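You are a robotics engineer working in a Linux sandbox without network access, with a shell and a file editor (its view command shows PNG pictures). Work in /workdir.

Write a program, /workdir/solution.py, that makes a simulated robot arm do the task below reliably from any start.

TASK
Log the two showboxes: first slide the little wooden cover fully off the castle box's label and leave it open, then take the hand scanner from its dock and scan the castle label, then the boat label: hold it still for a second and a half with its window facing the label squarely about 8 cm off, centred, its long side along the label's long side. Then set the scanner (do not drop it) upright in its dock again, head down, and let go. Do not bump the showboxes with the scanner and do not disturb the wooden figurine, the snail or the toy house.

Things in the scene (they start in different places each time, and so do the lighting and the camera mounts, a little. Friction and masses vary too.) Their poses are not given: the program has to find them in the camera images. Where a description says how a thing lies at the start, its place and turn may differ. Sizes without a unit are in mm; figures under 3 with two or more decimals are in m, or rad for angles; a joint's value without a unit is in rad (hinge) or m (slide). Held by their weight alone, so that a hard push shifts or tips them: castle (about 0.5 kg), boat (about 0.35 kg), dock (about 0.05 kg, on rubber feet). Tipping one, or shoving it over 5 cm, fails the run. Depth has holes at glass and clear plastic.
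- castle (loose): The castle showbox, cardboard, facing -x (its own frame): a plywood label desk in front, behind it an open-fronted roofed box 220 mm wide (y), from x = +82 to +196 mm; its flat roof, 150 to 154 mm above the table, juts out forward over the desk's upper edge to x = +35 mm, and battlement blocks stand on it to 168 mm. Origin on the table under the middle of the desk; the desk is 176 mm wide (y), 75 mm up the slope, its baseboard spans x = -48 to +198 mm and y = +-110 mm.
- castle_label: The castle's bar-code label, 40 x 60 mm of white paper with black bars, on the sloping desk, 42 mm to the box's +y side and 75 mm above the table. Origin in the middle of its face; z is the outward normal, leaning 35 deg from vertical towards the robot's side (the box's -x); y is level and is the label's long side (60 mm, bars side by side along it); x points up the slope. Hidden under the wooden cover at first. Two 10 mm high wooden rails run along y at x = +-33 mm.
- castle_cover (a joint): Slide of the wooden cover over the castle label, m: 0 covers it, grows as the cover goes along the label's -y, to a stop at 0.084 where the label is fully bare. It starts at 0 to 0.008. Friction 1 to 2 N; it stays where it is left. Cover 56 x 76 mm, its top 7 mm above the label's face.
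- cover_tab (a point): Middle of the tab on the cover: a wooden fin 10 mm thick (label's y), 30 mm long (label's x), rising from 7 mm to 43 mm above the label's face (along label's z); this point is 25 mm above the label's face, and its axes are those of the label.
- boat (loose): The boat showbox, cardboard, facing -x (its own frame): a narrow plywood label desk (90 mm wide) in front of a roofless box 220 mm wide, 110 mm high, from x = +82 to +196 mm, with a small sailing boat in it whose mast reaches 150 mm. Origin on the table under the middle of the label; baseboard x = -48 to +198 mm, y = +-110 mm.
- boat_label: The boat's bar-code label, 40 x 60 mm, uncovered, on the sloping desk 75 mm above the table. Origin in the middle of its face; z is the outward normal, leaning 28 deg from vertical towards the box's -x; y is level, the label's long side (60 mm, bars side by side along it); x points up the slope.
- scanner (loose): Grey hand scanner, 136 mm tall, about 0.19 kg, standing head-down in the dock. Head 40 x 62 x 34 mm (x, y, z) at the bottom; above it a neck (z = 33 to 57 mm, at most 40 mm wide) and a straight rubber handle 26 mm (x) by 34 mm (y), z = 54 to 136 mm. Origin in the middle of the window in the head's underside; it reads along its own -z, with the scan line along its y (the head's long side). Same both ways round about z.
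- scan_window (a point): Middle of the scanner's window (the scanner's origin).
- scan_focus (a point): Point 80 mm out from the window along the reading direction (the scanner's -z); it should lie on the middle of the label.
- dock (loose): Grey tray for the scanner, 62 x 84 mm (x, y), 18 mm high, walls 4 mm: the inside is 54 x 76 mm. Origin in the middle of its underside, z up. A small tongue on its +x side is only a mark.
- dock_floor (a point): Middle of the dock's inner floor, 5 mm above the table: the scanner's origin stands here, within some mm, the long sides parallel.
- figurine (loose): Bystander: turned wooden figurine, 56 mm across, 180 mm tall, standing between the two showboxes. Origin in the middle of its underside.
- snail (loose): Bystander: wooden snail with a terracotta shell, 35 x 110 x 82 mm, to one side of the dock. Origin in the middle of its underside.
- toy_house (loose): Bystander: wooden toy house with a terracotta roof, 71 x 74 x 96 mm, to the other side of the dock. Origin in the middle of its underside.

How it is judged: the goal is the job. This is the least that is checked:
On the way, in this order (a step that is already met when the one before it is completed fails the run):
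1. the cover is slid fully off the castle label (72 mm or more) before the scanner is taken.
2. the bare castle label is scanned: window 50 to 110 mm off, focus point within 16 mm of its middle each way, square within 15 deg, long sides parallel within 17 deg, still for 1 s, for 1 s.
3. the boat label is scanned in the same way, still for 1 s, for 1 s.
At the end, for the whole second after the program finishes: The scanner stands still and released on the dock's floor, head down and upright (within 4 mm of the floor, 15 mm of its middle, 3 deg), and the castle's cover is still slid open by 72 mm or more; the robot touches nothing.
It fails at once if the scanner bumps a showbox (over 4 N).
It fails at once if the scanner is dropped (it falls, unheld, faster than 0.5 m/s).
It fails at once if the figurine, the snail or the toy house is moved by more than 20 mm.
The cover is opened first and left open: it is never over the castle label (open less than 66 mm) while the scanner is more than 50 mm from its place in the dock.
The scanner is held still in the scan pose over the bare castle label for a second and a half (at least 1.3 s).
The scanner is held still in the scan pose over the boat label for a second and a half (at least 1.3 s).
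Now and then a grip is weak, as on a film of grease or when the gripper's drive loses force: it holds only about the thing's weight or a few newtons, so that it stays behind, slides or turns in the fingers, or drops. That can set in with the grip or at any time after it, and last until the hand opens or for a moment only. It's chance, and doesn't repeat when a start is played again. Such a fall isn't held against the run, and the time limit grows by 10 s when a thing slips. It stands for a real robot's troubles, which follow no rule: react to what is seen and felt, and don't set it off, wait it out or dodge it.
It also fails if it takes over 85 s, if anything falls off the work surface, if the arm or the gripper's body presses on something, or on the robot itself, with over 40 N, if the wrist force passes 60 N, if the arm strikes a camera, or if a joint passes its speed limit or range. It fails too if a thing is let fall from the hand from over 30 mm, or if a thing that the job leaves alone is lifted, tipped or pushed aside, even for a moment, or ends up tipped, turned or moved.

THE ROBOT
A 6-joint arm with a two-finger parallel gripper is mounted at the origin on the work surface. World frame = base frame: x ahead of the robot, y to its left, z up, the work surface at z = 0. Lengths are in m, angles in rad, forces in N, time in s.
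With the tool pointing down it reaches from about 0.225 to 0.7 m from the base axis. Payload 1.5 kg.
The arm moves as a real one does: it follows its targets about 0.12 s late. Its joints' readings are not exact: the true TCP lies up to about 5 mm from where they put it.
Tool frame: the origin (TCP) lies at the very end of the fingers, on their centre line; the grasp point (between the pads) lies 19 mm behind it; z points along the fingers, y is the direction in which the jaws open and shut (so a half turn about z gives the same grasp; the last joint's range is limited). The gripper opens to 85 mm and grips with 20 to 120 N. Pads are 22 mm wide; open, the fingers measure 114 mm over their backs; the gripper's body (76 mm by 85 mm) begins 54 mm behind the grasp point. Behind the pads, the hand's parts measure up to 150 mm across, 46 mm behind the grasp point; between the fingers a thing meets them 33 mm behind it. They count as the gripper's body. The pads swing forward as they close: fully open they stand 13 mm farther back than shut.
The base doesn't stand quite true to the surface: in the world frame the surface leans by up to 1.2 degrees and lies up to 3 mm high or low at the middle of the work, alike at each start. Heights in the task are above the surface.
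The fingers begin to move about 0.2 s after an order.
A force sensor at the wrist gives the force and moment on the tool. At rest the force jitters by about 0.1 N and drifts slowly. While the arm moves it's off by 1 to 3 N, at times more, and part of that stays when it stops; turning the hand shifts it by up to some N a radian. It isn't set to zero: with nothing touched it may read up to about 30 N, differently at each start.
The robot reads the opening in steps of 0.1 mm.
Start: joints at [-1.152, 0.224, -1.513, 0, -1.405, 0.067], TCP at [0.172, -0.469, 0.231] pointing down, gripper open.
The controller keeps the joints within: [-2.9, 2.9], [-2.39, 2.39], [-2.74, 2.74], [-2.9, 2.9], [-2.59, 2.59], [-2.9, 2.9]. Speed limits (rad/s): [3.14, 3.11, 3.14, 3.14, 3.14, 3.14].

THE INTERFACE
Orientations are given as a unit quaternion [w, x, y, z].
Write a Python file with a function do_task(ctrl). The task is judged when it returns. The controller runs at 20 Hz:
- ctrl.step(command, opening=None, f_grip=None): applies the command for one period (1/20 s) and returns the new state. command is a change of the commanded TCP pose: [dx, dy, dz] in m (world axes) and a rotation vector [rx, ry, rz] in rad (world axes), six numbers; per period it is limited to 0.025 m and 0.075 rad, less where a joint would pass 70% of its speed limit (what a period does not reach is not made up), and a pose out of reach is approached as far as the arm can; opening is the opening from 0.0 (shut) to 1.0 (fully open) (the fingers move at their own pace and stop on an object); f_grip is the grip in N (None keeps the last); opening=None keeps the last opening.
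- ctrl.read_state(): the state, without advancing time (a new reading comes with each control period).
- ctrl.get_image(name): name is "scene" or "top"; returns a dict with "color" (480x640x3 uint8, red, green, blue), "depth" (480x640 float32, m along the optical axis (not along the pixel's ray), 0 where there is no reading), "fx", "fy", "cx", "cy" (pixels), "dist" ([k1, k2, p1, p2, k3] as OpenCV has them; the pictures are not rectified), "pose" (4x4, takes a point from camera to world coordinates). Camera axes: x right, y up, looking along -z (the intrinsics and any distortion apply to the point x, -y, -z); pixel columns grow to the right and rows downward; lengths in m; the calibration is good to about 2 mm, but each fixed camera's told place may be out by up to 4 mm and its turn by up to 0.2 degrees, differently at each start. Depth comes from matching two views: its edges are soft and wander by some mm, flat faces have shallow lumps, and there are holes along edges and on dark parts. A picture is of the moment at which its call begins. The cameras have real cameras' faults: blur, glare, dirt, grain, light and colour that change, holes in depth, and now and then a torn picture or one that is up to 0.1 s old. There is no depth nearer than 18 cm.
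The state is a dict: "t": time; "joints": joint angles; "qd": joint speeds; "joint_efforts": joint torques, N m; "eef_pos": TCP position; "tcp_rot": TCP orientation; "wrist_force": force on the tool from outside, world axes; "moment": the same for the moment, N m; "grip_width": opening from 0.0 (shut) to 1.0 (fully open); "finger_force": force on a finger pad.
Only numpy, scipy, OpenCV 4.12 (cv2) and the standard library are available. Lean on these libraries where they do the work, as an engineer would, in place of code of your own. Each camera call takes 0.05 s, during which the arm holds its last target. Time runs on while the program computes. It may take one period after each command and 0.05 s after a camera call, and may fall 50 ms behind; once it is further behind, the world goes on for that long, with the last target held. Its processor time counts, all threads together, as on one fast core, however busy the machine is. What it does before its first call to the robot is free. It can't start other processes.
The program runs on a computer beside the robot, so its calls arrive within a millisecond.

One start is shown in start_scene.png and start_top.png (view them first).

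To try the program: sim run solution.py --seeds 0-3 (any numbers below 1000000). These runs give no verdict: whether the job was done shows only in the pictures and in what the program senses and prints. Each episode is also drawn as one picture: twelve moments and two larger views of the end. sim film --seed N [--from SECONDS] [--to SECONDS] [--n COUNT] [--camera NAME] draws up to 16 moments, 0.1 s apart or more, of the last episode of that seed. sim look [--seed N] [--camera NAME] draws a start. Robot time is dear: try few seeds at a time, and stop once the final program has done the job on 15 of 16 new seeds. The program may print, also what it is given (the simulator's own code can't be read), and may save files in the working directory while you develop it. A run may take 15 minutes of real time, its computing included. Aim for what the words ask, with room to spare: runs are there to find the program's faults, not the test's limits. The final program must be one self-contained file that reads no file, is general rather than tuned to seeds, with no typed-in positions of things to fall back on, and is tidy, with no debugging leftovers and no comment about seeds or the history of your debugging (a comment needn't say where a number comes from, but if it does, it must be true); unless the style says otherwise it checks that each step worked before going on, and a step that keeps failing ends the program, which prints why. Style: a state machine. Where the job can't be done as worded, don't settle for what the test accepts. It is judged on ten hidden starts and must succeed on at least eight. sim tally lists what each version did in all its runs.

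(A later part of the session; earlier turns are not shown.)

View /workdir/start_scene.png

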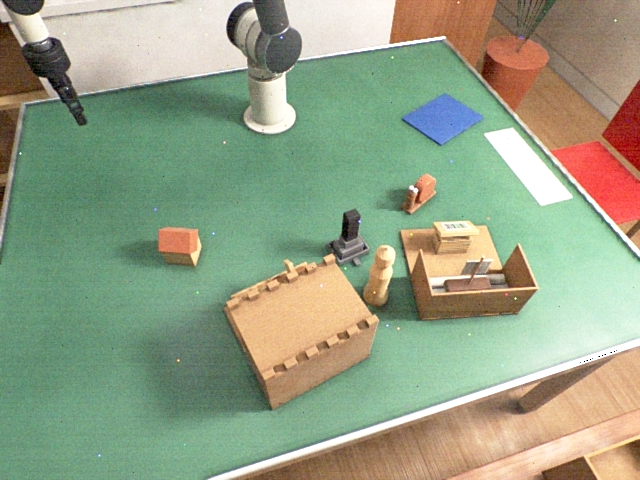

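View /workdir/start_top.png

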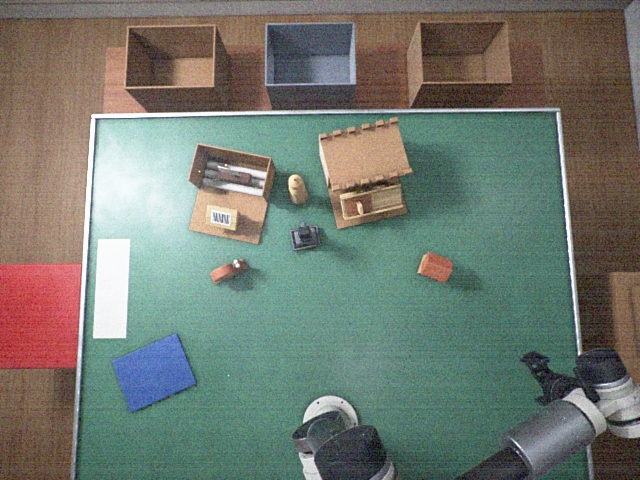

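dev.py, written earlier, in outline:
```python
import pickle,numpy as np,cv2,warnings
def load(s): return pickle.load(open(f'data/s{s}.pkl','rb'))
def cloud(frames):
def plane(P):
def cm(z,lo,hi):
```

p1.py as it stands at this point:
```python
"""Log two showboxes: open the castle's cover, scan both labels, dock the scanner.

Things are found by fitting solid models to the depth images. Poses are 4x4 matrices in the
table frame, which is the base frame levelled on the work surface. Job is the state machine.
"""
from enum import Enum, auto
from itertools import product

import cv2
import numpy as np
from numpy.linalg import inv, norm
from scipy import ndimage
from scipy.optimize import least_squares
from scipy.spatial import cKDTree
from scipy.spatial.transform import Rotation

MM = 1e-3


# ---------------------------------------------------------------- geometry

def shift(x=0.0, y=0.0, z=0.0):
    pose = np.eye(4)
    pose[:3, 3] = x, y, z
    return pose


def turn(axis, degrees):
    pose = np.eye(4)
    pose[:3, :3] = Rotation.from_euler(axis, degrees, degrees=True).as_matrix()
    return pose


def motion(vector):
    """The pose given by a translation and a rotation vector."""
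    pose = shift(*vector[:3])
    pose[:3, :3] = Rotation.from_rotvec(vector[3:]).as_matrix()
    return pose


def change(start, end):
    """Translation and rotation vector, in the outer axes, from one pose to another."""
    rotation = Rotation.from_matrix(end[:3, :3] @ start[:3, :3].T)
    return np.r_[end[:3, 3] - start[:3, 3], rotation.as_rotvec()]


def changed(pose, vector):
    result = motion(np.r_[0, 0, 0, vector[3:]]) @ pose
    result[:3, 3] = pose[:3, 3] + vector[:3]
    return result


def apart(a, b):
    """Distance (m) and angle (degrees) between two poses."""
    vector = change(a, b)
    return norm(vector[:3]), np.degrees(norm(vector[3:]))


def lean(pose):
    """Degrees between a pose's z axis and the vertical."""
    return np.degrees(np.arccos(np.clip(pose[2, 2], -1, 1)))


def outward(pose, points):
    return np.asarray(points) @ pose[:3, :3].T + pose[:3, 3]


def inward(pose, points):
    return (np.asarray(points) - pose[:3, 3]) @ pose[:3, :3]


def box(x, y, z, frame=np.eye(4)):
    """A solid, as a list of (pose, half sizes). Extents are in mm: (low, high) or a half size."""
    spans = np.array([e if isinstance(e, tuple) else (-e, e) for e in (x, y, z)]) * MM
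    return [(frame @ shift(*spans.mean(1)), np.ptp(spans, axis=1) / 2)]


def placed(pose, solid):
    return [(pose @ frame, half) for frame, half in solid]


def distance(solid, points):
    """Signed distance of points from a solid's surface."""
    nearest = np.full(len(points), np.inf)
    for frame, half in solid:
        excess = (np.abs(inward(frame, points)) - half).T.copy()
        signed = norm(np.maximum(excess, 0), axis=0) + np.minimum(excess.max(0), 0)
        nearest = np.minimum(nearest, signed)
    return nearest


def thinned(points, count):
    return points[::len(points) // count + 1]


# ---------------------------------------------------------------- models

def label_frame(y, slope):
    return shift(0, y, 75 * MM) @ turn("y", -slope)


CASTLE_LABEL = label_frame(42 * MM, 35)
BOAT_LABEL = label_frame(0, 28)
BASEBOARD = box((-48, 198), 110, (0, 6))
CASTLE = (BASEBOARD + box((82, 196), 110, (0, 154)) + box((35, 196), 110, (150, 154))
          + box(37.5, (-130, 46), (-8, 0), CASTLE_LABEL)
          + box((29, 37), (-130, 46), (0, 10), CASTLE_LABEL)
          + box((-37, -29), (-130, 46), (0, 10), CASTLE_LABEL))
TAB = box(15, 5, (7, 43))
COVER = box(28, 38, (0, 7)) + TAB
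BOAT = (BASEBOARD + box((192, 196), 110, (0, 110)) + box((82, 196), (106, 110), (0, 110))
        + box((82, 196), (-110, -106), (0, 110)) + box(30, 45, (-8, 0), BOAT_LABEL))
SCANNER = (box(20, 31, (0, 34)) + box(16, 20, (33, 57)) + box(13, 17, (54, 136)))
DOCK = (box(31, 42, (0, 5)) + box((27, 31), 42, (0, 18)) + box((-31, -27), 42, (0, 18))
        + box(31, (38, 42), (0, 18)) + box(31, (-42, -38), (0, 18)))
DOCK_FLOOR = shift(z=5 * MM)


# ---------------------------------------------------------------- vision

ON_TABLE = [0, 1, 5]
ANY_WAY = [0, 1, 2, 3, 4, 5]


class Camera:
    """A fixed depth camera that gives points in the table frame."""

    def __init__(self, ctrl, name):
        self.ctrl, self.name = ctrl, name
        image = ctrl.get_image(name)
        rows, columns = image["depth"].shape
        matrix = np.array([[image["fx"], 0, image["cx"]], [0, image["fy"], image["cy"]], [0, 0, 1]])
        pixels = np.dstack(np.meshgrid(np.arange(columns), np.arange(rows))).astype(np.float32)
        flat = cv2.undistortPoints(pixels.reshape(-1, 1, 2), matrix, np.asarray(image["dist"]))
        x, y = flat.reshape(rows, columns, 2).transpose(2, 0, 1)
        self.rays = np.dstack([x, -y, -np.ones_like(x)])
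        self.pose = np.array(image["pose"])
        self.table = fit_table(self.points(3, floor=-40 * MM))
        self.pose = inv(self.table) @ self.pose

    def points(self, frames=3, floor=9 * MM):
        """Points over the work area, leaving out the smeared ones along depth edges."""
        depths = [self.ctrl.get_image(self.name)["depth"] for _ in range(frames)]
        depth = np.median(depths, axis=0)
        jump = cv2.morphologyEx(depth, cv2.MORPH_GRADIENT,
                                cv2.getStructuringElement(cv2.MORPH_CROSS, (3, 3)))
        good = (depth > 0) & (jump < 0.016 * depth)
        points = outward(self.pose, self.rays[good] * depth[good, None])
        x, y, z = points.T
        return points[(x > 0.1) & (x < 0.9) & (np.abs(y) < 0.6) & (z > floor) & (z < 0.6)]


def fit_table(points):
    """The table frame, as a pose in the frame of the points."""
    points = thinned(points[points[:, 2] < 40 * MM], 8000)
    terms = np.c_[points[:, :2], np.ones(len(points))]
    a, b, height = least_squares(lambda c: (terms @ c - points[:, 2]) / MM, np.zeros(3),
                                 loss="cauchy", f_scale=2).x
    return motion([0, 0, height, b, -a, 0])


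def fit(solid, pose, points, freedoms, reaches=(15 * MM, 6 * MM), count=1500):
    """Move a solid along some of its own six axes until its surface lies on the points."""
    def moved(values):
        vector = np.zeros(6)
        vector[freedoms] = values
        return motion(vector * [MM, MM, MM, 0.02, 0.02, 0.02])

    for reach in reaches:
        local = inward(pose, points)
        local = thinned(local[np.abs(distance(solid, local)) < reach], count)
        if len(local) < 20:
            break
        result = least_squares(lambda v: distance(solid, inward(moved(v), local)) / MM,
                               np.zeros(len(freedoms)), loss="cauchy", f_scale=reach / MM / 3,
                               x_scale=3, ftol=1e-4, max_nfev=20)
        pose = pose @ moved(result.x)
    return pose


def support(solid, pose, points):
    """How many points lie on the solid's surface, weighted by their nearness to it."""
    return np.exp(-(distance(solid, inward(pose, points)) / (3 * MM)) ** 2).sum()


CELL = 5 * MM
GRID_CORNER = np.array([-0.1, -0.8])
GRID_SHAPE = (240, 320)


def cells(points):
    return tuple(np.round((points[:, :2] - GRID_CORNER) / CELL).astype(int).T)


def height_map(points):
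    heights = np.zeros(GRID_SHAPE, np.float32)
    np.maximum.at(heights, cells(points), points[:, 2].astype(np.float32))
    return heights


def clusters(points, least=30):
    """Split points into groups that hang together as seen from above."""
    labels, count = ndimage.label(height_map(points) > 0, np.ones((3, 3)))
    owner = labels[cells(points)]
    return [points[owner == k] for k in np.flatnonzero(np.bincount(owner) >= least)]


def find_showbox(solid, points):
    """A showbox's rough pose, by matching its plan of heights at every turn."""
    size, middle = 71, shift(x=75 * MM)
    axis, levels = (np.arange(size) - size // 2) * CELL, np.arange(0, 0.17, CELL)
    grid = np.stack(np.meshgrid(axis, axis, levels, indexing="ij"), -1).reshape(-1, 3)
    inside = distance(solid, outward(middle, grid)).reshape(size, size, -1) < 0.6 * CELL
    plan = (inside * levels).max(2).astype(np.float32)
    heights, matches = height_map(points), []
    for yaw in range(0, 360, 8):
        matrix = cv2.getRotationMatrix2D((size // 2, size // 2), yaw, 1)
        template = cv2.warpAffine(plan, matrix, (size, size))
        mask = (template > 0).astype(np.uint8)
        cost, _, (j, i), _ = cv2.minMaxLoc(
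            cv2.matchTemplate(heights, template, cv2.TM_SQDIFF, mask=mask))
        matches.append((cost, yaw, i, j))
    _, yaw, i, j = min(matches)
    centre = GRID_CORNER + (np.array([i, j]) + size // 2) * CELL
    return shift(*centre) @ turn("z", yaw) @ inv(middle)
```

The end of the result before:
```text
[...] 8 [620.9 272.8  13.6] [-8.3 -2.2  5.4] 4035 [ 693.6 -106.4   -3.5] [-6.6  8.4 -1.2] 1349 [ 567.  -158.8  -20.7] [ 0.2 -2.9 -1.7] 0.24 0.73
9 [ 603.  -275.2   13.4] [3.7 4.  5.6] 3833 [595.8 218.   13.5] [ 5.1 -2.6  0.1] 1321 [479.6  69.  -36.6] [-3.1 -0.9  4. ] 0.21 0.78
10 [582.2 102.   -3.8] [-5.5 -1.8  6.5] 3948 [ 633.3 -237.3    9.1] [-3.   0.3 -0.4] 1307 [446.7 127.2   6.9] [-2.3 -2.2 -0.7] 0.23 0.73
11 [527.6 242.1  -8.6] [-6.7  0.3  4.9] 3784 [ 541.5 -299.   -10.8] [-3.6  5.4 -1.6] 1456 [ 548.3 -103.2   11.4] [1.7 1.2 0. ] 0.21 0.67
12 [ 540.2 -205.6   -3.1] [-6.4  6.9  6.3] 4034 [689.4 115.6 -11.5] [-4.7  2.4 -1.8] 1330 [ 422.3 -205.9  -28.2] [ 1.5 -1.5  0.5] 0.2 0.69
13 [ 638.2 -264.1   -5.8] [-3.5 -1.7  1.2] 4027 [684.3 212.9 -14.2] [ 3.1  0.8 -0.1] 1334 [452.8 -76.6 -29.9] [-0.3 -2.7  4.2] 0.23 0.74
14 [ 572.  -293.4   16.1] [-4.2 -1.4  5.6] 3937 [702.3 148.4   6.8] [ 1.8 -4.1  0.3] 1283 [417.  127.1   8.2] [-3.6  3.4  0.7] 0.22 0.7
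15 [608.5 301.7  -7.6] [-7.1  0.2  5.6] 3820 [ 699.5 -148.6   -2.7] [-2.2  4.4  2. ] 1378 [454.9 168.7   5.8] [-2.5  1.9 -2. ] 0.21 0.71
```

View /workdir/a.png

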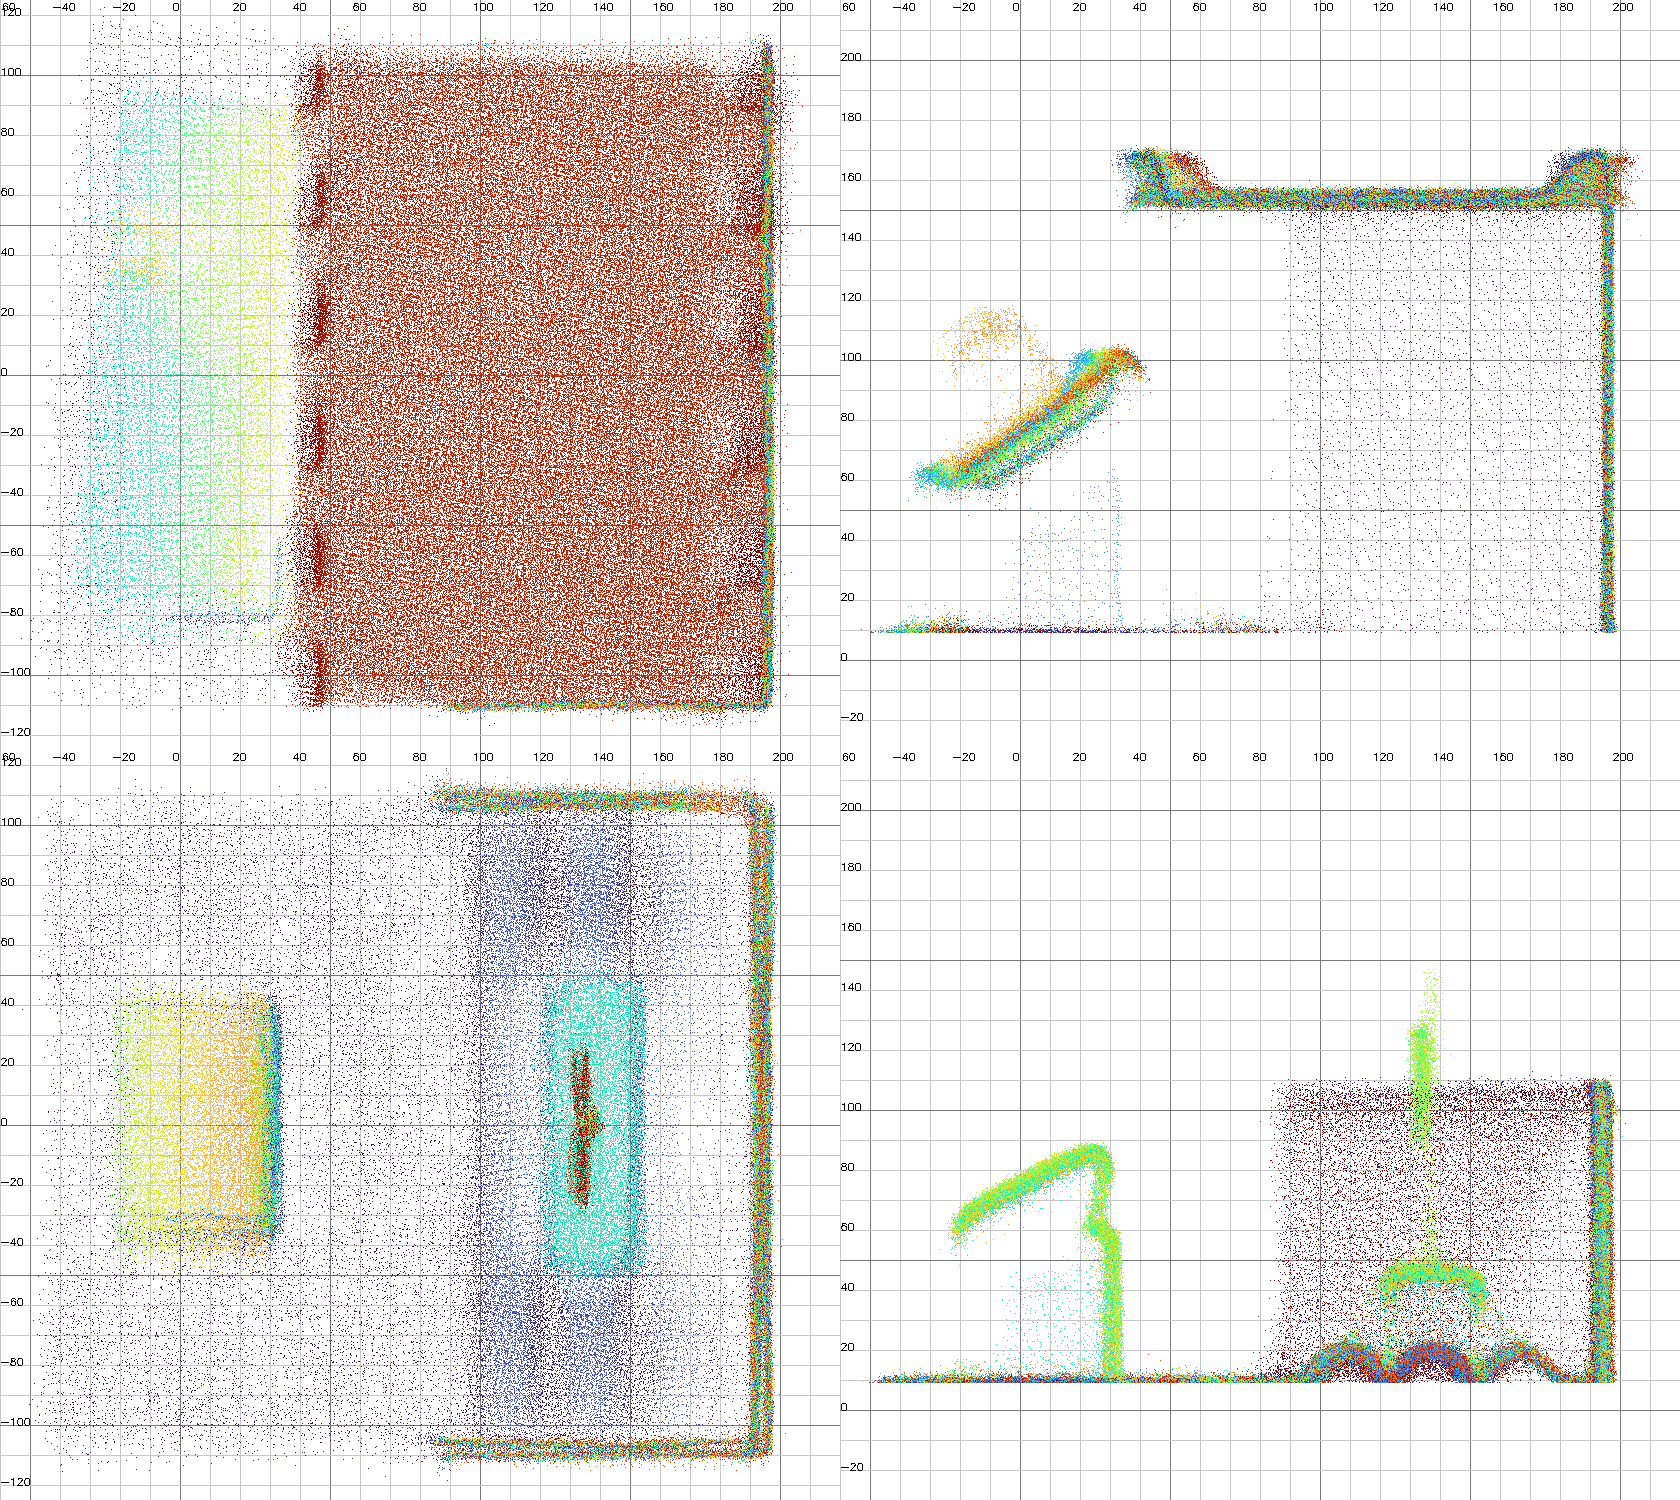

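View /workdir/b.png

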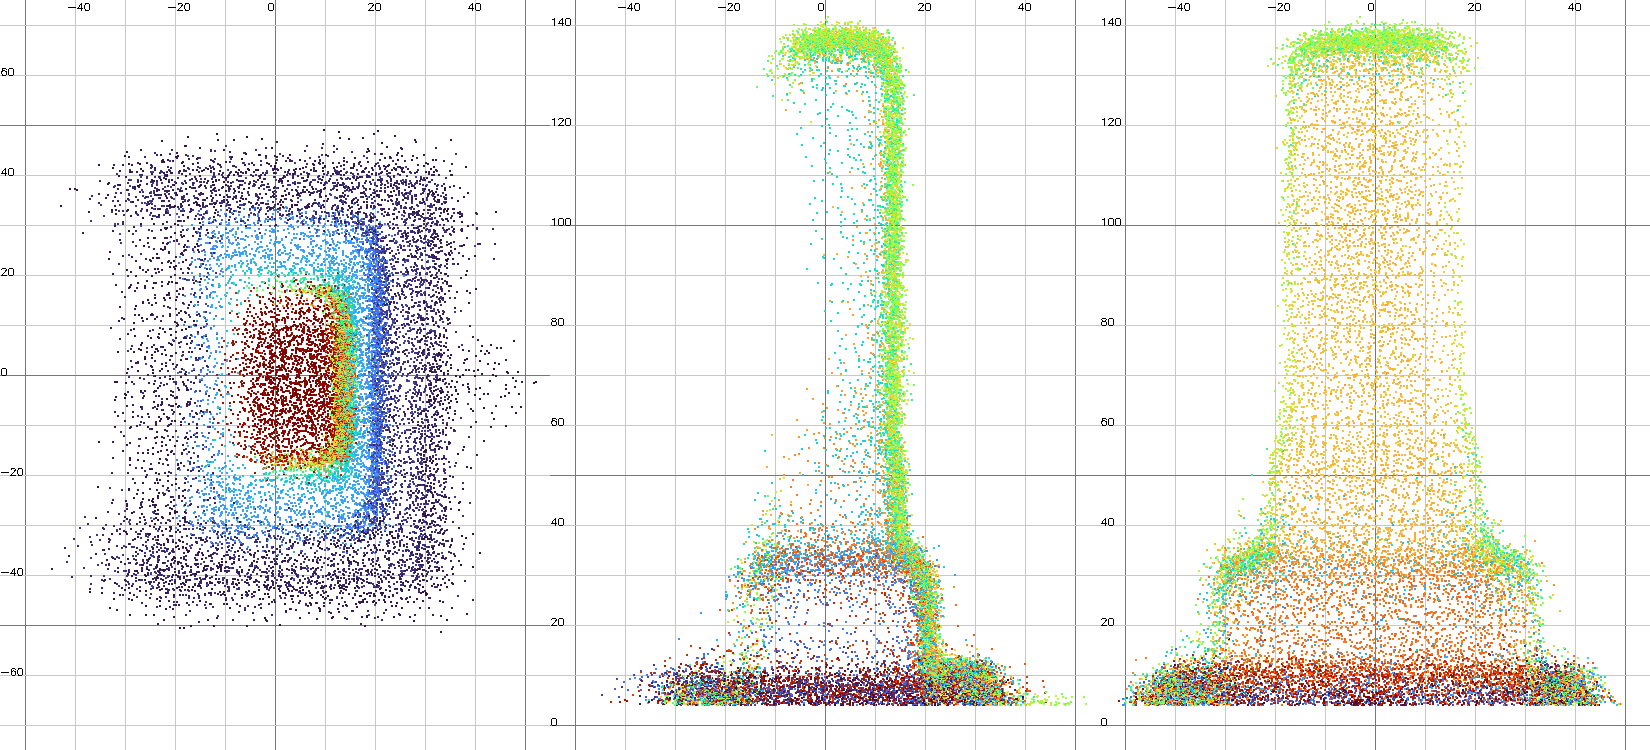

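```bash
cd /workdir; python3 - <<'E'
s=open('p1.py').read()
a=s.index('# ---------------------------------------------------------------- models')
b=s.index('CELL = 5 * MM')
new='''# ---------------------------------------------------------------- models

def label_frame(y, slope):
    return shift(0, y, 75 * MM) @ turn("y", -slope)


def cylinder(radius, z):
    """A twelve-sided prism about the z axis; sizes in mm."""
    return sum((box(0.99 * radius, 0.265 * radius, z, turn("z", a)) for a in range(0, 180, 30)), [])


CASTLE_LABEL = label_frame(42 * MM, 35)
BOAT_LABEL = label_frame(0, 28)
BASEBOARD = box((-48, 198), 110, (0, 8))
CASTLE = (BASEBOARD + box((82, 196), 110, (0, 154)) + box((35, 196), 110, (150, 154))
          + sum((box(x, (y - 10, y + 10), (154, 168))
                 for x in ((35, 47), (184, 196)) for y in range(-100, 101, 40)), [])
          + box((-10, 31), 80, (0, 58)) + box(37.5, (-130, 46), (-8, 0), CASTLE_LABEL)
          + box((30, 36), (-130, 46), (0, 10), CASTLE_LABEL)
          + box((-36, -30), (-130, 46), (0, 10), CASTLE_LABEL))
COVER = box(28, 38, (0, 7)) + box(15, 5, (7, 43))
BOAT = (BASEBOARD + box((192, 196), 110, (0, 110)) + box((82, 196), (106, 110), (0, 110))
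        + box((82, 196), (-110, -106), (0, 110)) + box((95, 182), 106, (0, 16))
        + box((122, 154), 50, (0, 46)) + box((132, 136), 28, (70, 128))
        + box((134, 140), 3, (46, 150))
        + box((-10, 31), 36, (0, 60)) + box(28, 45, (-8, 0), BOAT_LABEL))
SCANNER = box(20, 31, (0, 34)) + box(15, 20, (33, 57)) + box(13, 17, (54, 136))
DOCK = (box(31, 42, (0, 5)) + box((27, 31), 42, (0, 18)) + box((-31, -27), 42, (0, 18))
        + box(31, (38, 42), (0, 18)) + box(31, (-42, -38), (0, 18)))
DOCK_FLOOR = shift(z=5 * MM)
WRIST = cylinder(37.5, (-170, -126)) + cylinder(22.5, (-260, -170))


def fingers(gap):
    """The hull of the fingers and their linkage in the tool frame, for a gap in m."""
    side = gap / MM / 2
    return (box(11, (side, side + 14), (-42, 0)) + box(11, (-side - 14, -side), (-42, 0))
            + box(18, side + 34, (-70, -42)) + box(20, 64 + side / 4, (-126, -70)))


# ---------------------------------------------------------------- vision

ON_TABLE, SHIFTS, ANY_WAY = [0, 1, 5], [0, 1, 2], [0, 1, 2, 3, 4, 5]
DEPTH_BLUR = 1.0  # pixels


class Camera:
    """A fixed depth camera, its pose levelled on the table that it sees."""

    def __init__(self, ctrl, name):
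        self.ctrl, self.name = ctrl, name
        image = ctrl.get_image(name)
        self.depth = image["depth"]
        self.lens = (np.array([[image["fx"], 0, image["cx"]], [0, image["fy"], image["cy"]],
                               [0, 0, 1]]), np.asarray(image["dist"]))
        pixels = np.dstack(np.indices(self.depth.shape, np.float32)[::-1])
        flat = cv2.undistortPoints(pixels.reshape(-1, 1, 2), *self.lens).reshape(pixels.shape)
        self.rays = np.dstack([flat, np.ones_like(self.depth)])
        self.pose = image["pose"] @ turn("x", 180)
        self.table = fit_table(self.points(floor=-40 * MM, ceiling=40 * MM))
        self.pose = inv(self.table) @ self.pose

    def shoot(self, frames):
        depths = np.sort([self.ctrl.get_image(self.name)["depth"] for _ in range(frames)], axis=0)
        middle = frames - 1 - (depths > 0).sum(0) // 2
        self.depth = np.take_along_axis(depths, middle[None], axis=0)[0]

    def points(self, floor=12 * MM, ceiling=0.25):
        """Points over the work area, leaving out the smeared ones along depth edges."""
        jump = cv2.morphologyEx(self.depth, cv2.MORPH_GRADIENT,
                                cv2.getStructuringElement(cv2.MORPH_CROSS, (3, 3)))
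        good = jump < 0.02 * self.depth
        points = outward(self.pose, self.rays[good] * self.depth[good, None])
        x, y, z = points.T
        return points[(x > 0.1) & (x < 0.92) & (np.abs(y) < 0.6) & (z > floor) & (z < ceiling)]

    def window(self, solid, margin=8):
        """The part of the image that holds a solid."""
        signs = np.array(list(product((-1, 1), repeat=3)))
        corners = inward(self.pose, np.vstack([outward(f, signs * half) for f, half in solid]))
        pixels = cv2.projectPoints(corners, np.zeros(3), np.zeros(3), *self.lens)[0][:, 0, ::-1]
        low = np.clip(pixels.min(0) - margin, 0, np.array(self.depth.shape) - 2).astype(int)
        high = np.clip(pixels.max(0) + margin, low + 2, self.depth.shape).astype(int)
        return np.s_[low[0]:high[0], low[1]:high[1]]

    def render(self, solid, window):
        """The depth image of a solid over the bare table."""
        shape = self.depth[window].shape
        rays = np.ascontiguousarray(self.rays[window].reshape(-1, 3).T)
        depth = (-self.pose[2, 3] / (self.pose[2, :3] @ rays)).astype(np.float32)
        for frame, half in solid:
            local = (inv(frame) @ self.pose).astype(np.float32)
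            pace = 1 / (local[:3, :3] @ rays + np.float32(1e-12))
            middle, spread = -local[:3, 3:] * pace, half.astype(np.float32)[:, None] * np.abs(pace)
            enter, leave = (middle - spread).max(0), (middle + spread).min(0)
            np.minimum(depth, enter, out=depth, where=enter < leave)
        return depth.reshape(shape)


class Patch:
    """The part of a camera's last depth image against which a solid is compared."""

    def __init__(self, camera, solid, blur, backdrop=(), hidden=()):
        self.camera, self.window, self.blur = camera, camera.window(solid), blur
        self.backdrop = camera.render(backdrop, self.window)
        depth = camera.depth[self.window]
        masked = camera.render(hidden, self.window) < camera.render(solid, self.window)
        self.valid = (depth > 0) & ~ndimage.binary_dilation(masked, iterations=2)
        self.cover = cv2.GaussianBlur(self.valid.astype(np.float32), (0, 0), blur) + 1e-9
        self.seen = self.smooth(depth)
        filled = np.where(self.cover > 1e-3, self.seen, self.backdrop)
        self.noise = np.hypot(1.5 * MM, 0.7 * np.hypot(*np.gradient(filled)))

    def smooth(self, depth):
        return cv2.GaussianBlur(depth * self.valid, (0, 0), self.blur) / self.cover

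    def misfit(self, solid):
        """Expected minus seen depth, in units of the noise."""
        depth = np.minimum(self.camera.render(solid, self.window), self.backdrop)
        expected = self.smooth(cv2.GaussianBlur(depth, (0, 0), DEPTH_BLUR))
        return ((expected - self.seen) / self.noise)[self.valid].astype(float)


def fit(solid, pose, cameras, freedoms, backdrop=(), hidden=(), blurs=(2.5, 0.7)):
    """Move a solid along some of its own six axes until it explains the depth images."""
    unit = np.diag([MM, MM, MM] + [MM / max(norm(h) for _, h in solid)] * 3)[:, freedoms] * 1.5

    def misfit(values):
        moved = placed(pose @ motion(unit @ values), solid)
        return np.concatenate([patch.misfit(moved) for patch in patches] + [0.3 * values])

    def slopes(values):
        return np.transpose([(misfit(values + e) - misfit(values - e)) / 2
                             for e in np.eye(len(values))])

    for blur in blurs:
        patches = [Patch(c, placed(pose, solid), blur, backdrop, hidden) for c in cameras]
        for _ in range(8):
            zero = np.zeros(len(freedoms))
            errors = misfit(zero)
            weights = 1 / np.hypot(1, errors / 2)
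            step = np.linalg.lstsq(slopes(zero) * weights[:, None], -errors * weights)[0]
            pose = pose @ motion(unit @ step)
            if np.abs(step).max() < 0.1 * blur:
                break
    return pose


def agreement(solid, cameras, backdrop=(), hidden=()):
    """Of the pixels where a solid should be in view, the share that shows it, and their number."""
    hits = misses = 0
    for camera in cameras:
        patch = Patch(camera, solid, 0.7, backdrop, hidden)
        errors = patch.misfit(solid)
        errors = errors[np.abs(errors - patch.misfit([])) > 3]
        hits += (np.abs(errors) < 2.5).sum()
        misses += (errors <= -2.5).sum()
    return hits / max(hits + misses, 1), hits


'''
open('p1.py','w').write(s[:a]+new+s[b:])
E
cat >> dev.py <<'E'
class Fake:
    def __init__(s,d): s.d=d;s.i=0
    def get_image(s,n): s.i+=1; return s.d[n][s.i%len(s.d[n])]
def f(T): return np.r_[T[:2,3]*1000,np.degrees(np.arctan2(T[1,0],T[0,0]))].round(1)
np.set_printoptions(suppress=True,linewidth=200,legacy='1.25')
E
cat > t1.py <<'E'
from dev import *
from p1 import *
import time,p1
ims=[]
for s in range(16):
    d=load(s);c=Fake(d);t=time.process_time()
    cams=[Camera(c,n) for n in('top','scene')];[k.shoot(5) for k in cams];A=np.vstack([k.points() for k in cams]);t1=time.process_time()
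    o=[];df=[];Ts=[]
    for k,m in(('c',CASTLE),('b',BOAT)):
        T0=find_showbox(m,A);T=[fit(m,T0,[v],ON_TABLE) for v in cams]
        o+=[f(T[0]),f(T[0]@shift(.1))-f(T[1]@shift(.1))];df.append(o[-1][:2]);Ts.append(T[0])
    df=np.r_[np.mean(df,0)/2000,0];cams[0].pose[:3,3]-=df;cams[1].pose[:3,3]+=df;A=np.vstack([k.points() for k in cams]);Ts=[shift(*-df)@T for T in Ts]
    for T in Ts: A=A[distance(box((-60,210),125,(0,200)),inward(T,A))>0]
    cl=min(clusters(A[A[:,2]>.12]),key=lambda p:abs(np.percentile(p[:,2],90)-.141));xy=cl[cl[:,2]>.135,:2].mean(0)
    M=DOCK+placed(DOCK_FLOOR,SCANNER)
    T=max([shift(*xy)@turn('z',a) for a in range(-90,90,15)],key=lambda T:agreement(placed(T,M),cams));T=fit(M,T,cams,ON_TABLE)
    S=[fit(SCANNER,T@DOCK_FLOOR,k,ON_TABLE,placed(T,DOCK)) for k in(cams,cams[:1],cams[1:])];D=fit(DOCK,T,cams,ON_TABLE,placed(S[0],SCANNER))
    L=Ts[0]@CASTLE_LABEL;C=fit(COVER,L,cams,[1],placed(Ts[0],CASTLE))
    print(s,*o,'S',f(S[0]),f(S[1])-f(S[2]),'D',f(D)-f(S[0]),'cov',round(-(inv(L)@C)[1,3]*1000,1),np.round(agreement(placed(S[0],SCANNER),cams),2),round(time.process_time()-t1,2))
    if s in(1,4):
        al=placed(Ts[0],CASTLE)+placed(Ts[1],BOAT)+placed(S[0],SCANNER)+placed(D,DOCK)+placed(C,COVER);row=[]
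        for k in cams:
            p=Patch(k,al,.7);im=np.full(p.valid.shape,np.nan);im[p.valid]=p.misfit(al);row.append(cv2.resize(cm(im,-5,5),(900,520),interpolation=0))
            for b in(.6,.8,1,1.2,1.5,1): p1.DEPTH_BLUR=b;print(b,np.log1p(p.misfit(al)**2/4).sum().round(),end='; ')
            print()
        ims.append(np.hstack(row))
cv2.imwrite('a.png',np.vstack(ims))
E
export OMP_NUM_THREADS=1 OPENBLAS_NUM_THREADS=1; python3 t1.py
```

View /workdir/a.png

```text
Traceback (most recent call last):
  File "/workdir/t1.py", line 7, in <module>
    cams=[Camera(c,n) for n in('top','scene')];[k.shoot(5) for k in cams];A=np.vstack([k.points() for k in cams]);t1=time.process_time()
          ~~~~~~^^^^^
  File "/workdir/p1.py", line 155, in __init__
    self.table = fit_table(self.points(floor=-40 * MM, ceiling=40 * MM))
                 ^^^^^^^^^
NameError: name 'fit_table' is not defined
```

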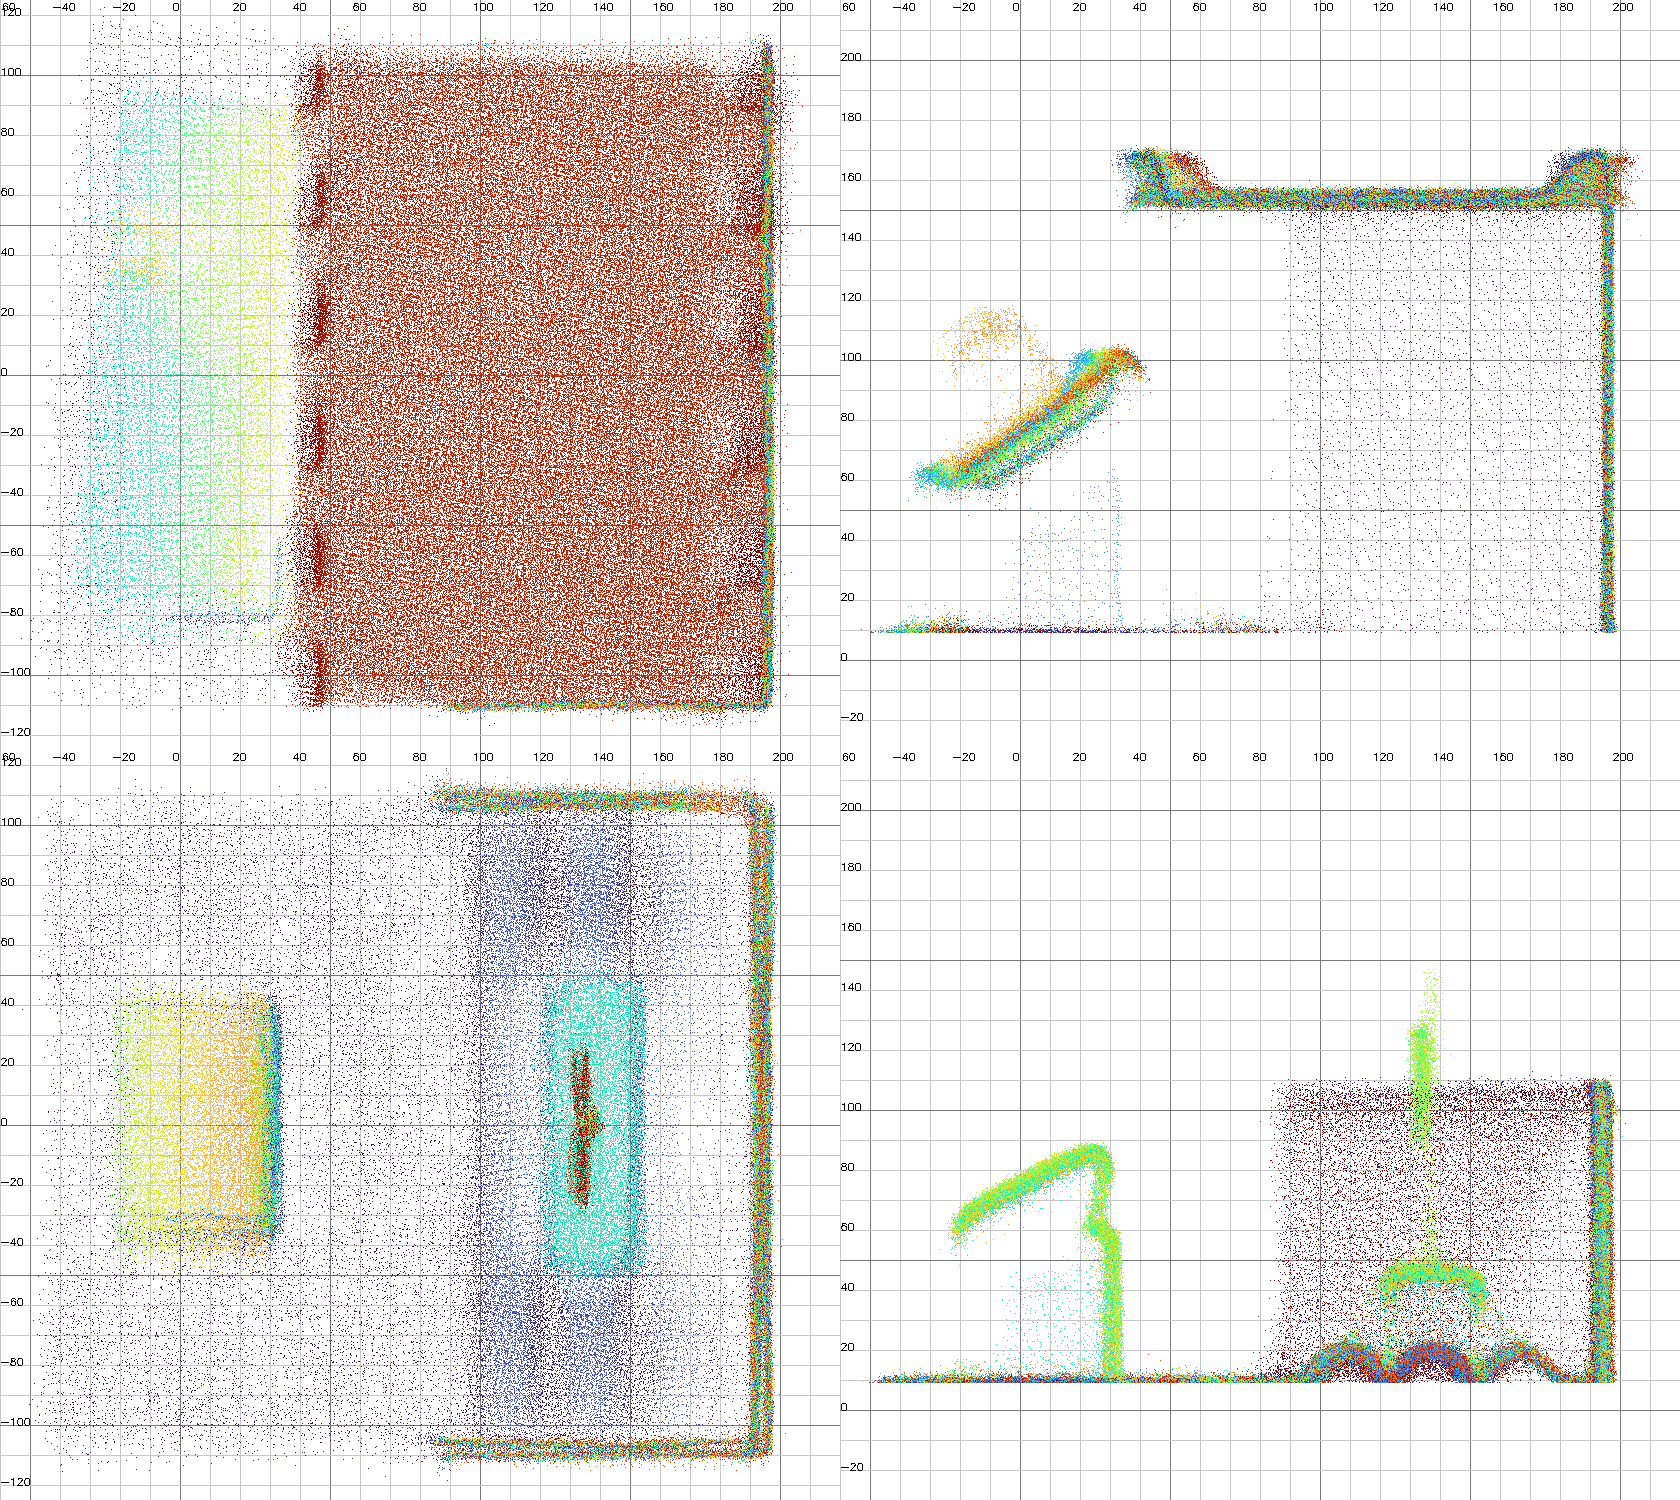

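```bash
cd /workdir; python3 - <<'E'
s=open('p1.py').read()
s=s.replace('''class Camera:''','''def fit_table(points):
    """The table frame, as a pose in the frame of points on the table."""
    points = thinned(points, 8000)
    terms = np.c_[points[:, :2], np.ones(len(points))]
    a, b, height = least_squares(lambda c: (terms @ c - points[:, 2]) / MM, np.zeros(3),
                                 loss="cauchy", f_scale=2).x
    return motion([0, 0, height, b, -a, 0])


class Camera:''')
a=s.index("        for _ in range(8):");b=s.index("    return pose\n",a)
s=s[:a]+'''        best = least_squares(misfit, np.zeros(len(freedoms)), slopes, loss=cauchy, f_scale=2,
                             x_scale=2 * blur, ftol=1e-3, max_nfev=10)
        pose = pose @ motion(unit @ best.x)
'''+s[b:]
s=s.replace('''def fit(solid''','''def cauchy(z):
    """The Cauchy loss without its curvature term, which makes for steadier steps."""
    return np.array([np.log1p(z), 1 / (1 + z), np.zeros_like(z)])


def fit(solid''')
open('p1.py','w').write(s)
E
export OMP_NUM_THREADS=1 OPENBLAS_NUM_THREADS=1; python3 t1.py
```

```text
0 [620.6 216.7 -13.9] [6.3 0.8 0.1] [ 565.3 -107.1    6.1] [ 7.1  1.9 -0.3] S [406.6 173.6  27.7] [ 0.2  1.4 -1.1] D [ 4.3  0.4 -3.2] cov 5.6 [   0.97 1037.  ] 1.14
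1 [ 619.8 -314.4   12.7] [-3.5  7.8 -0.2] [634.5 184.4  -2.8] [-3.4  8.7 -0.2] S [515.6  87.6 -15.7] [-1.9  0.6 -0.8] D [-1.2  1.1  2.7] cov 7.5 [   0.98 1247.  ] 1.47
0.6 8238.0; 0.8 8168.0; 1 8305.0; 1.2 8746.0; 1.5 9968.0; 1 8305.0; 
0.6 84774.0; 0.8 85078.0; 1 85664.0; 1.2 86560.0; 1.5 88427.0; 1 85664.0; 
2 [610.7 202.8 -11.8] [ 6.6 -5.2 -0.2] [ 679.7 -120.5  -12.8] [ 6.5 -4.4  0.3] S [506.1 -21.7  -3.5] [0.3 0.6 5.1] D [-0.6  1.1 -1.2] cov -0.0 [   0.97 1212.  ] 1.16
3 [ 659.2 -172.     2.4] [ 0.3 -1.4 -0.1] [674.6 126.9  -9.8] [ 1.1 -2.6 -0.2] S [467.6 -77.   -3.5] [-0.5 -0.2  7.8] D [-0.4 -1.1 -0.6] cov 6.2 [   0.99 1162.  ] 1.22
4 [662.9 144.3 -11.8] [5.9 2.3 0.2] [ 615.6 -293.7   -9.2] [4.3 3.  0.2] S [518.2  32.6  -3.4] [-0.6  1.2  4.4] D [-1.6 -1.4 -1.9] cov 0.8 [   1. 1024.] 1.16
0.6 24685.0; 0.8 24569.0; 1 24640.0; 1.2 25004.0; 1.5 26127.0; 1 24640.0; 
0.6 46375.0; 0.8 46681.0; 1 47146.0; 1.2 47848.0; 1.5 49393.0; 1 47146.0; 
5 [ 532.4 -167.9   -6.2] [-2.2  4.3 -0.2] [619.4 298.  -13.3] [ 0.1  3.  -0.5] S [550.1  41.3  -3.8] [-2.7  0.2  2.6] D [-3.  -2.  -1.1] cov 0.9 [  0.92 943.  ] 1.24
6 [540.  289.4  -3.4] [-3.3 -0.4  0.1] [ 637.5 -248.1   -5. ] [-3.6 -0.2 -0.2] S [ 505.9 -131.8  -34.5] [-0.2  0.6  3.6] D [-3.6  0.5  1. ] cov 2.2 [   0.98 1308.  ] 1.3
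7 [ 667.5 -134.6   -7.6] [ 5.5 -2.1  0.3] [663.4 231.    9.5] [ 5.  -2.5  0.6] S [ 529.  -132.8  -12.8] [-0.2 -0.5 -4.2] D [ 0.4 -0.3 -4.3] cov 3.5 [   0.99 1365.  ] 1.3
8 [623.6 283.1   8.5] [-3.8 -0.5  0.1] [ 696.2 -110.8   -4. ] [-3.2 -1.2 -0.1] S [ 569.1 -159.5  -22.9] [-1.8 -1.1 -2.5] D [ 1.2 -2.5  1. ] cov 2.9 [   0.98 1459.  ] 1.21
9 [ 605.7 -268.4    8.1] [ 8.6 -1.1  0.2] [597.2 223.4  12.3] [ 9.8 -2.2  0.3] S [483.4  67.8 -34.4] [ 1.1  0.3 -1.2] D [-2.9 -1.5  0.7] cov 0.1 [   0.98 1146.  ] 1.27
10 [586.4 109.3  -9.9] [-2.1 -3.2  0.3] [ 634.5 -240.4    9.3] [-2.  -2.8 -0.2] S [448.4 125.9   2.7] [ 0.2  0.9 -3. ] D [-1.  -2.8  1.5] cov 4.4 [   0.99 1188.  ] 1.17
11 [533.6 250.8 -13. ] [-1.6  4.   0.5] [ 541.8 -303.8  -10.5] [-1.8  0.9  0.2] S [ 551.  -105.8   10.6] [-0.5 -1.6  6.8] D [1.5 3.  0.3] cov 0.6 [   0.96 1355.  ] 1.27
12 [ 545.4 -195.9   -9.3] [-2.4  4.2  0.1] [691.6 119.3 -11. ] [-2.1  2.8  0.1] S [ 424.5 -206.5  -29.1] [1.6 0.4 1.5] D [2.3 0.3 0.5] cov 2.6 [   1. 1353.] 1.17
13 [ 650.3 -259.3   -6.9] [8.9 3.7 0.2] [685.7 216.8 -14.4] [ 8.   2.7 -0.1] S [457.8 -75.3 -29.1] [ 0.6 -0.6  0.4] D [-0.8 -2.4  0.3] cov 1.0 [   0.98 1177.  ] 1.22
14 [ 575.1 -285.2   10.3] [ 0.8  0.  -0.2] [702.3 153.9   6.8] [2.  0.8 0.5] S [417.8 128.2   9.3] [-1.5  0.6 -3.2] D [-1.3 -0.3 -0.2] cov -0.4 [   0.98 1130.  ] 1.23
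15 [614.5 312.9 -12.8] [-2.3  3.2  0.4] [ 701.5 -150.4   -4.2] [-0.1  2.5  0.4] S [457.6 167.6   3.7] [-0.9 -0.2  0.9] D [-2.5  2.6  1.7] cov 5.2 [   0.91 1165.  ] 1.22
```

View /workdir/a.png

```bash
cd /workdir; cat > t2.py <<'E'
from dev import *
from p1 import *
def tcp(s):
    T=shift(*s['eef_pos']);T[:3,:3]=Rotation.from_quat(s['tcp_rot'],scalar_first=True).as_matrix();return T
log,shots=pickle.load(open('data/cal2.pkl','rb'))
O=[]
for d in shots+[load(s) for s in range(16)]:
    c=Fake(d);o=[]
    for n in('top','scene'):
        k=Camera(c,n);k.shoot(3);T=inv(k.table)@tcp(d['state']);H=placed(T,fingers(d['state']['grip_width']*.085))
        F=fit(WRIST,T,[k],SHIFTS,hidden=H);o+=[*((F-T)[:3,3]*1000),*agreement(placed(F,WRIST),[k],hidden=H)]
    print(np.round(o,1));O.append(o)
print(np.mean(O[5:],0).round(1),np.std(O[5:],0).round(1))
E
export OMP_NUM_THREADS=1 OPENBLAS_NUM_THREADS=1; python3 t2.py
```

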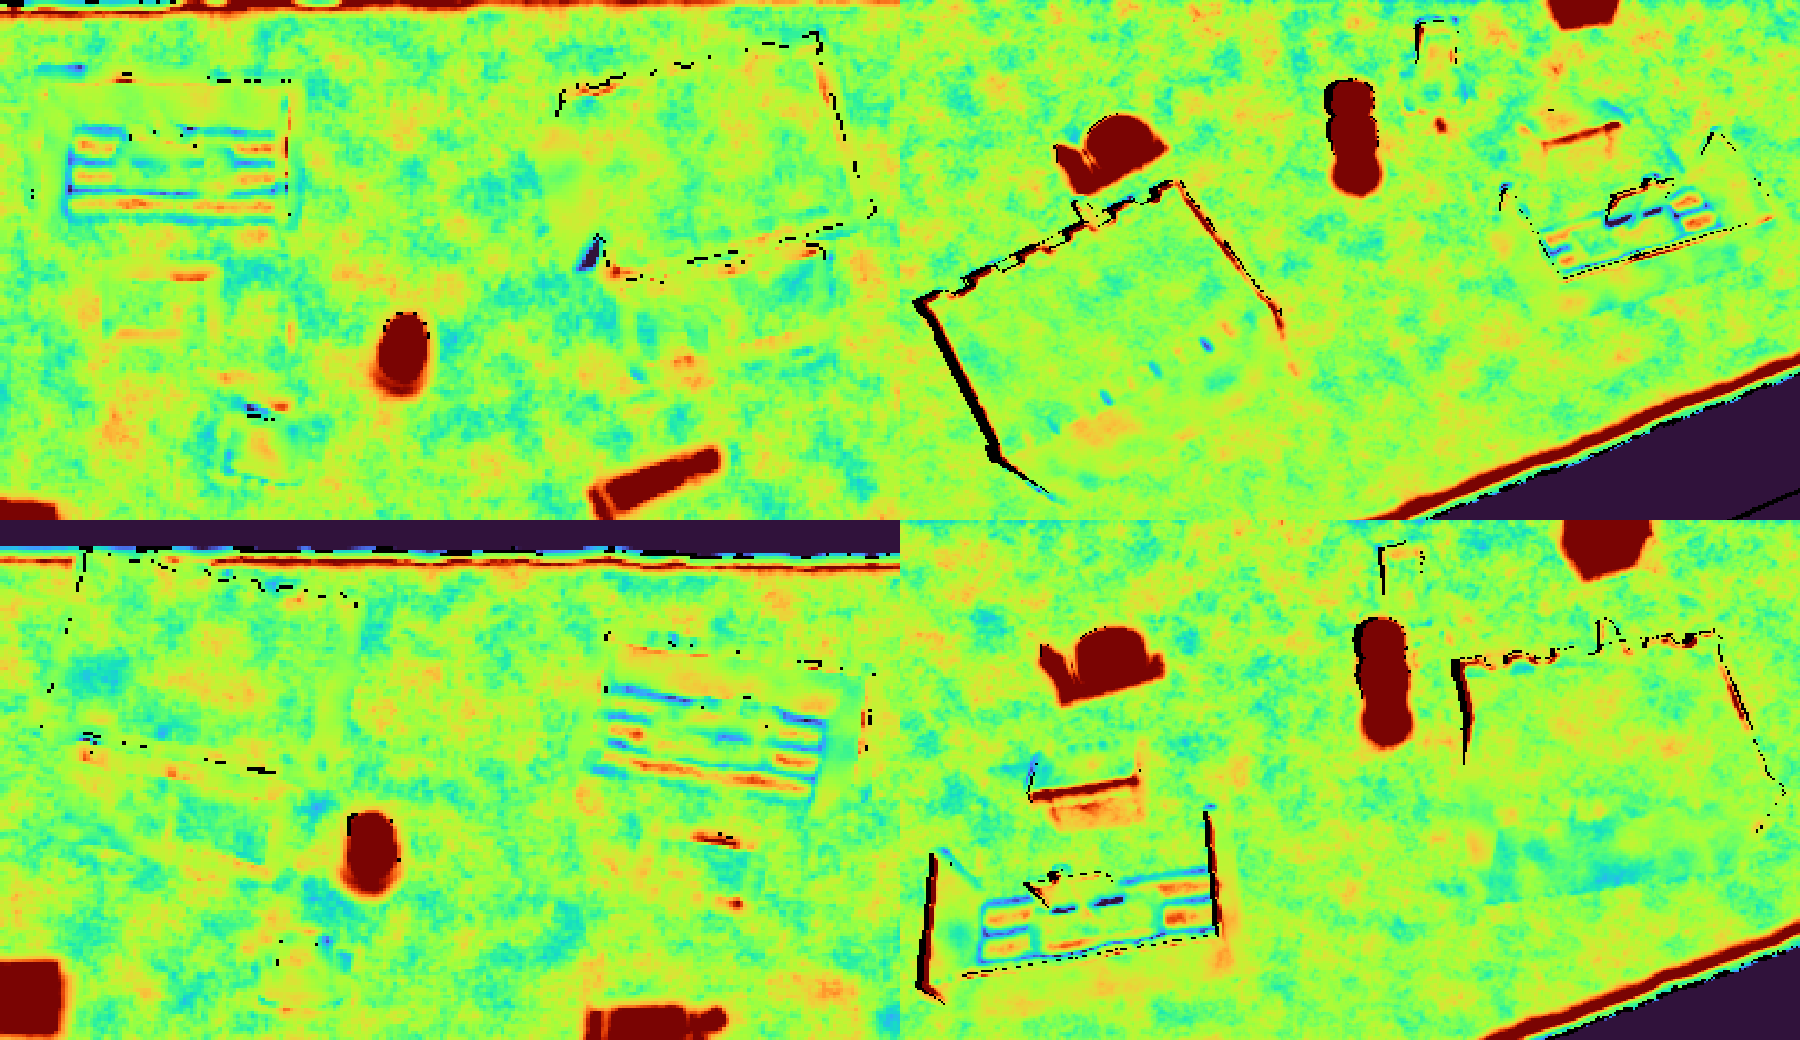

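```text
[   9.6   25.5   75.3    0.6  558.     0.5   -4.8   -0.9    1.  2910. ]
[  -3.4   11.5   73.7    0.8  658.     0.9   -5.5    2.     0.9 2135. ]
[  -5.3   12.4   73.8    0.8  615.     1.    -5.7    2.8    0.9 2062. ]
[  -6.2    2.9   -1.1    0.9 1317.    -1.7   -6.3   -0.3    0.9 1613. ]
[  -5.5    2.8   -1.7    1.  1361.    -1.5   -6.2    0.     0.9 1638. ]
[   2.1    2.4   10.2    0.7  472.    -4.    -0.9    2.6    0.9 1642. ]
[  -0.7    1.7    9.6    0.6  342.    -1.3   -2.5   -1.9    0.9 1150. ]
[  -0.1    0.1    7.7    0.9  564.    -5.3   -0.2   -2.6    0.9 1612. ]
[  -0.1   -2.5    4.6    0.9  649.     0.5   -1.3   -0.     0.9 1668. ]
[  12.8   29.1   72.1    0.4  413.    -6.2   -1.3    1.8    0.9 1531. ]
[  -2.4   -0.5    3.     0.9  572.     2.5   -1.7    2.5    0.9 1678. ]
[  -1.3   -0.2    3.     0.9  682.     1.2    0.8   -0.2    0.9 1366. ]
[  -0.2   -0.9    5.3    0.7  458.    -4.5    3.6    0.3    0.9 1270. ]
[  -2.6   -3.4    4.9    0.9  709.     3.    -2.5    0.3    1.  1662. ]
[  13.    28.2   69.1    0.4  377.    -7.     0.8   -3.     1.  1337. ]
[   0.7    1.6    9.3    0.7  368.    -1.2    5.8   -1.     0.9 1173. ]
[  10.5   26.8   71.8    0.4  371.     0.4   -2.2    1.1    0.9 1719. ]
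[  -0.2    4.9   14.2    0.6  366.    -1.6   -0.6   -1.7    0.9 1616. ]
[   4.     4.8   17.     0.6  351.    -4.9   -1.3   -1.6    0.9 1567. ]
[  -2.1   -0.5    2.9    0.8  565.    -3.3    0.2   -2.5    0.9 1517. ]
[  13.5   32.3   75.6    0.3  400.    -1.8    1.    -1.7    0.9 1267. ]
[   2.9    7.7   23.8    0.7  478.7   -2.1   -0.2   -0.5    0.9 1485.9] [  5.7  12.6  28.2   0.2 122.4   3.    2.2   1.7   0.  187.7]
```

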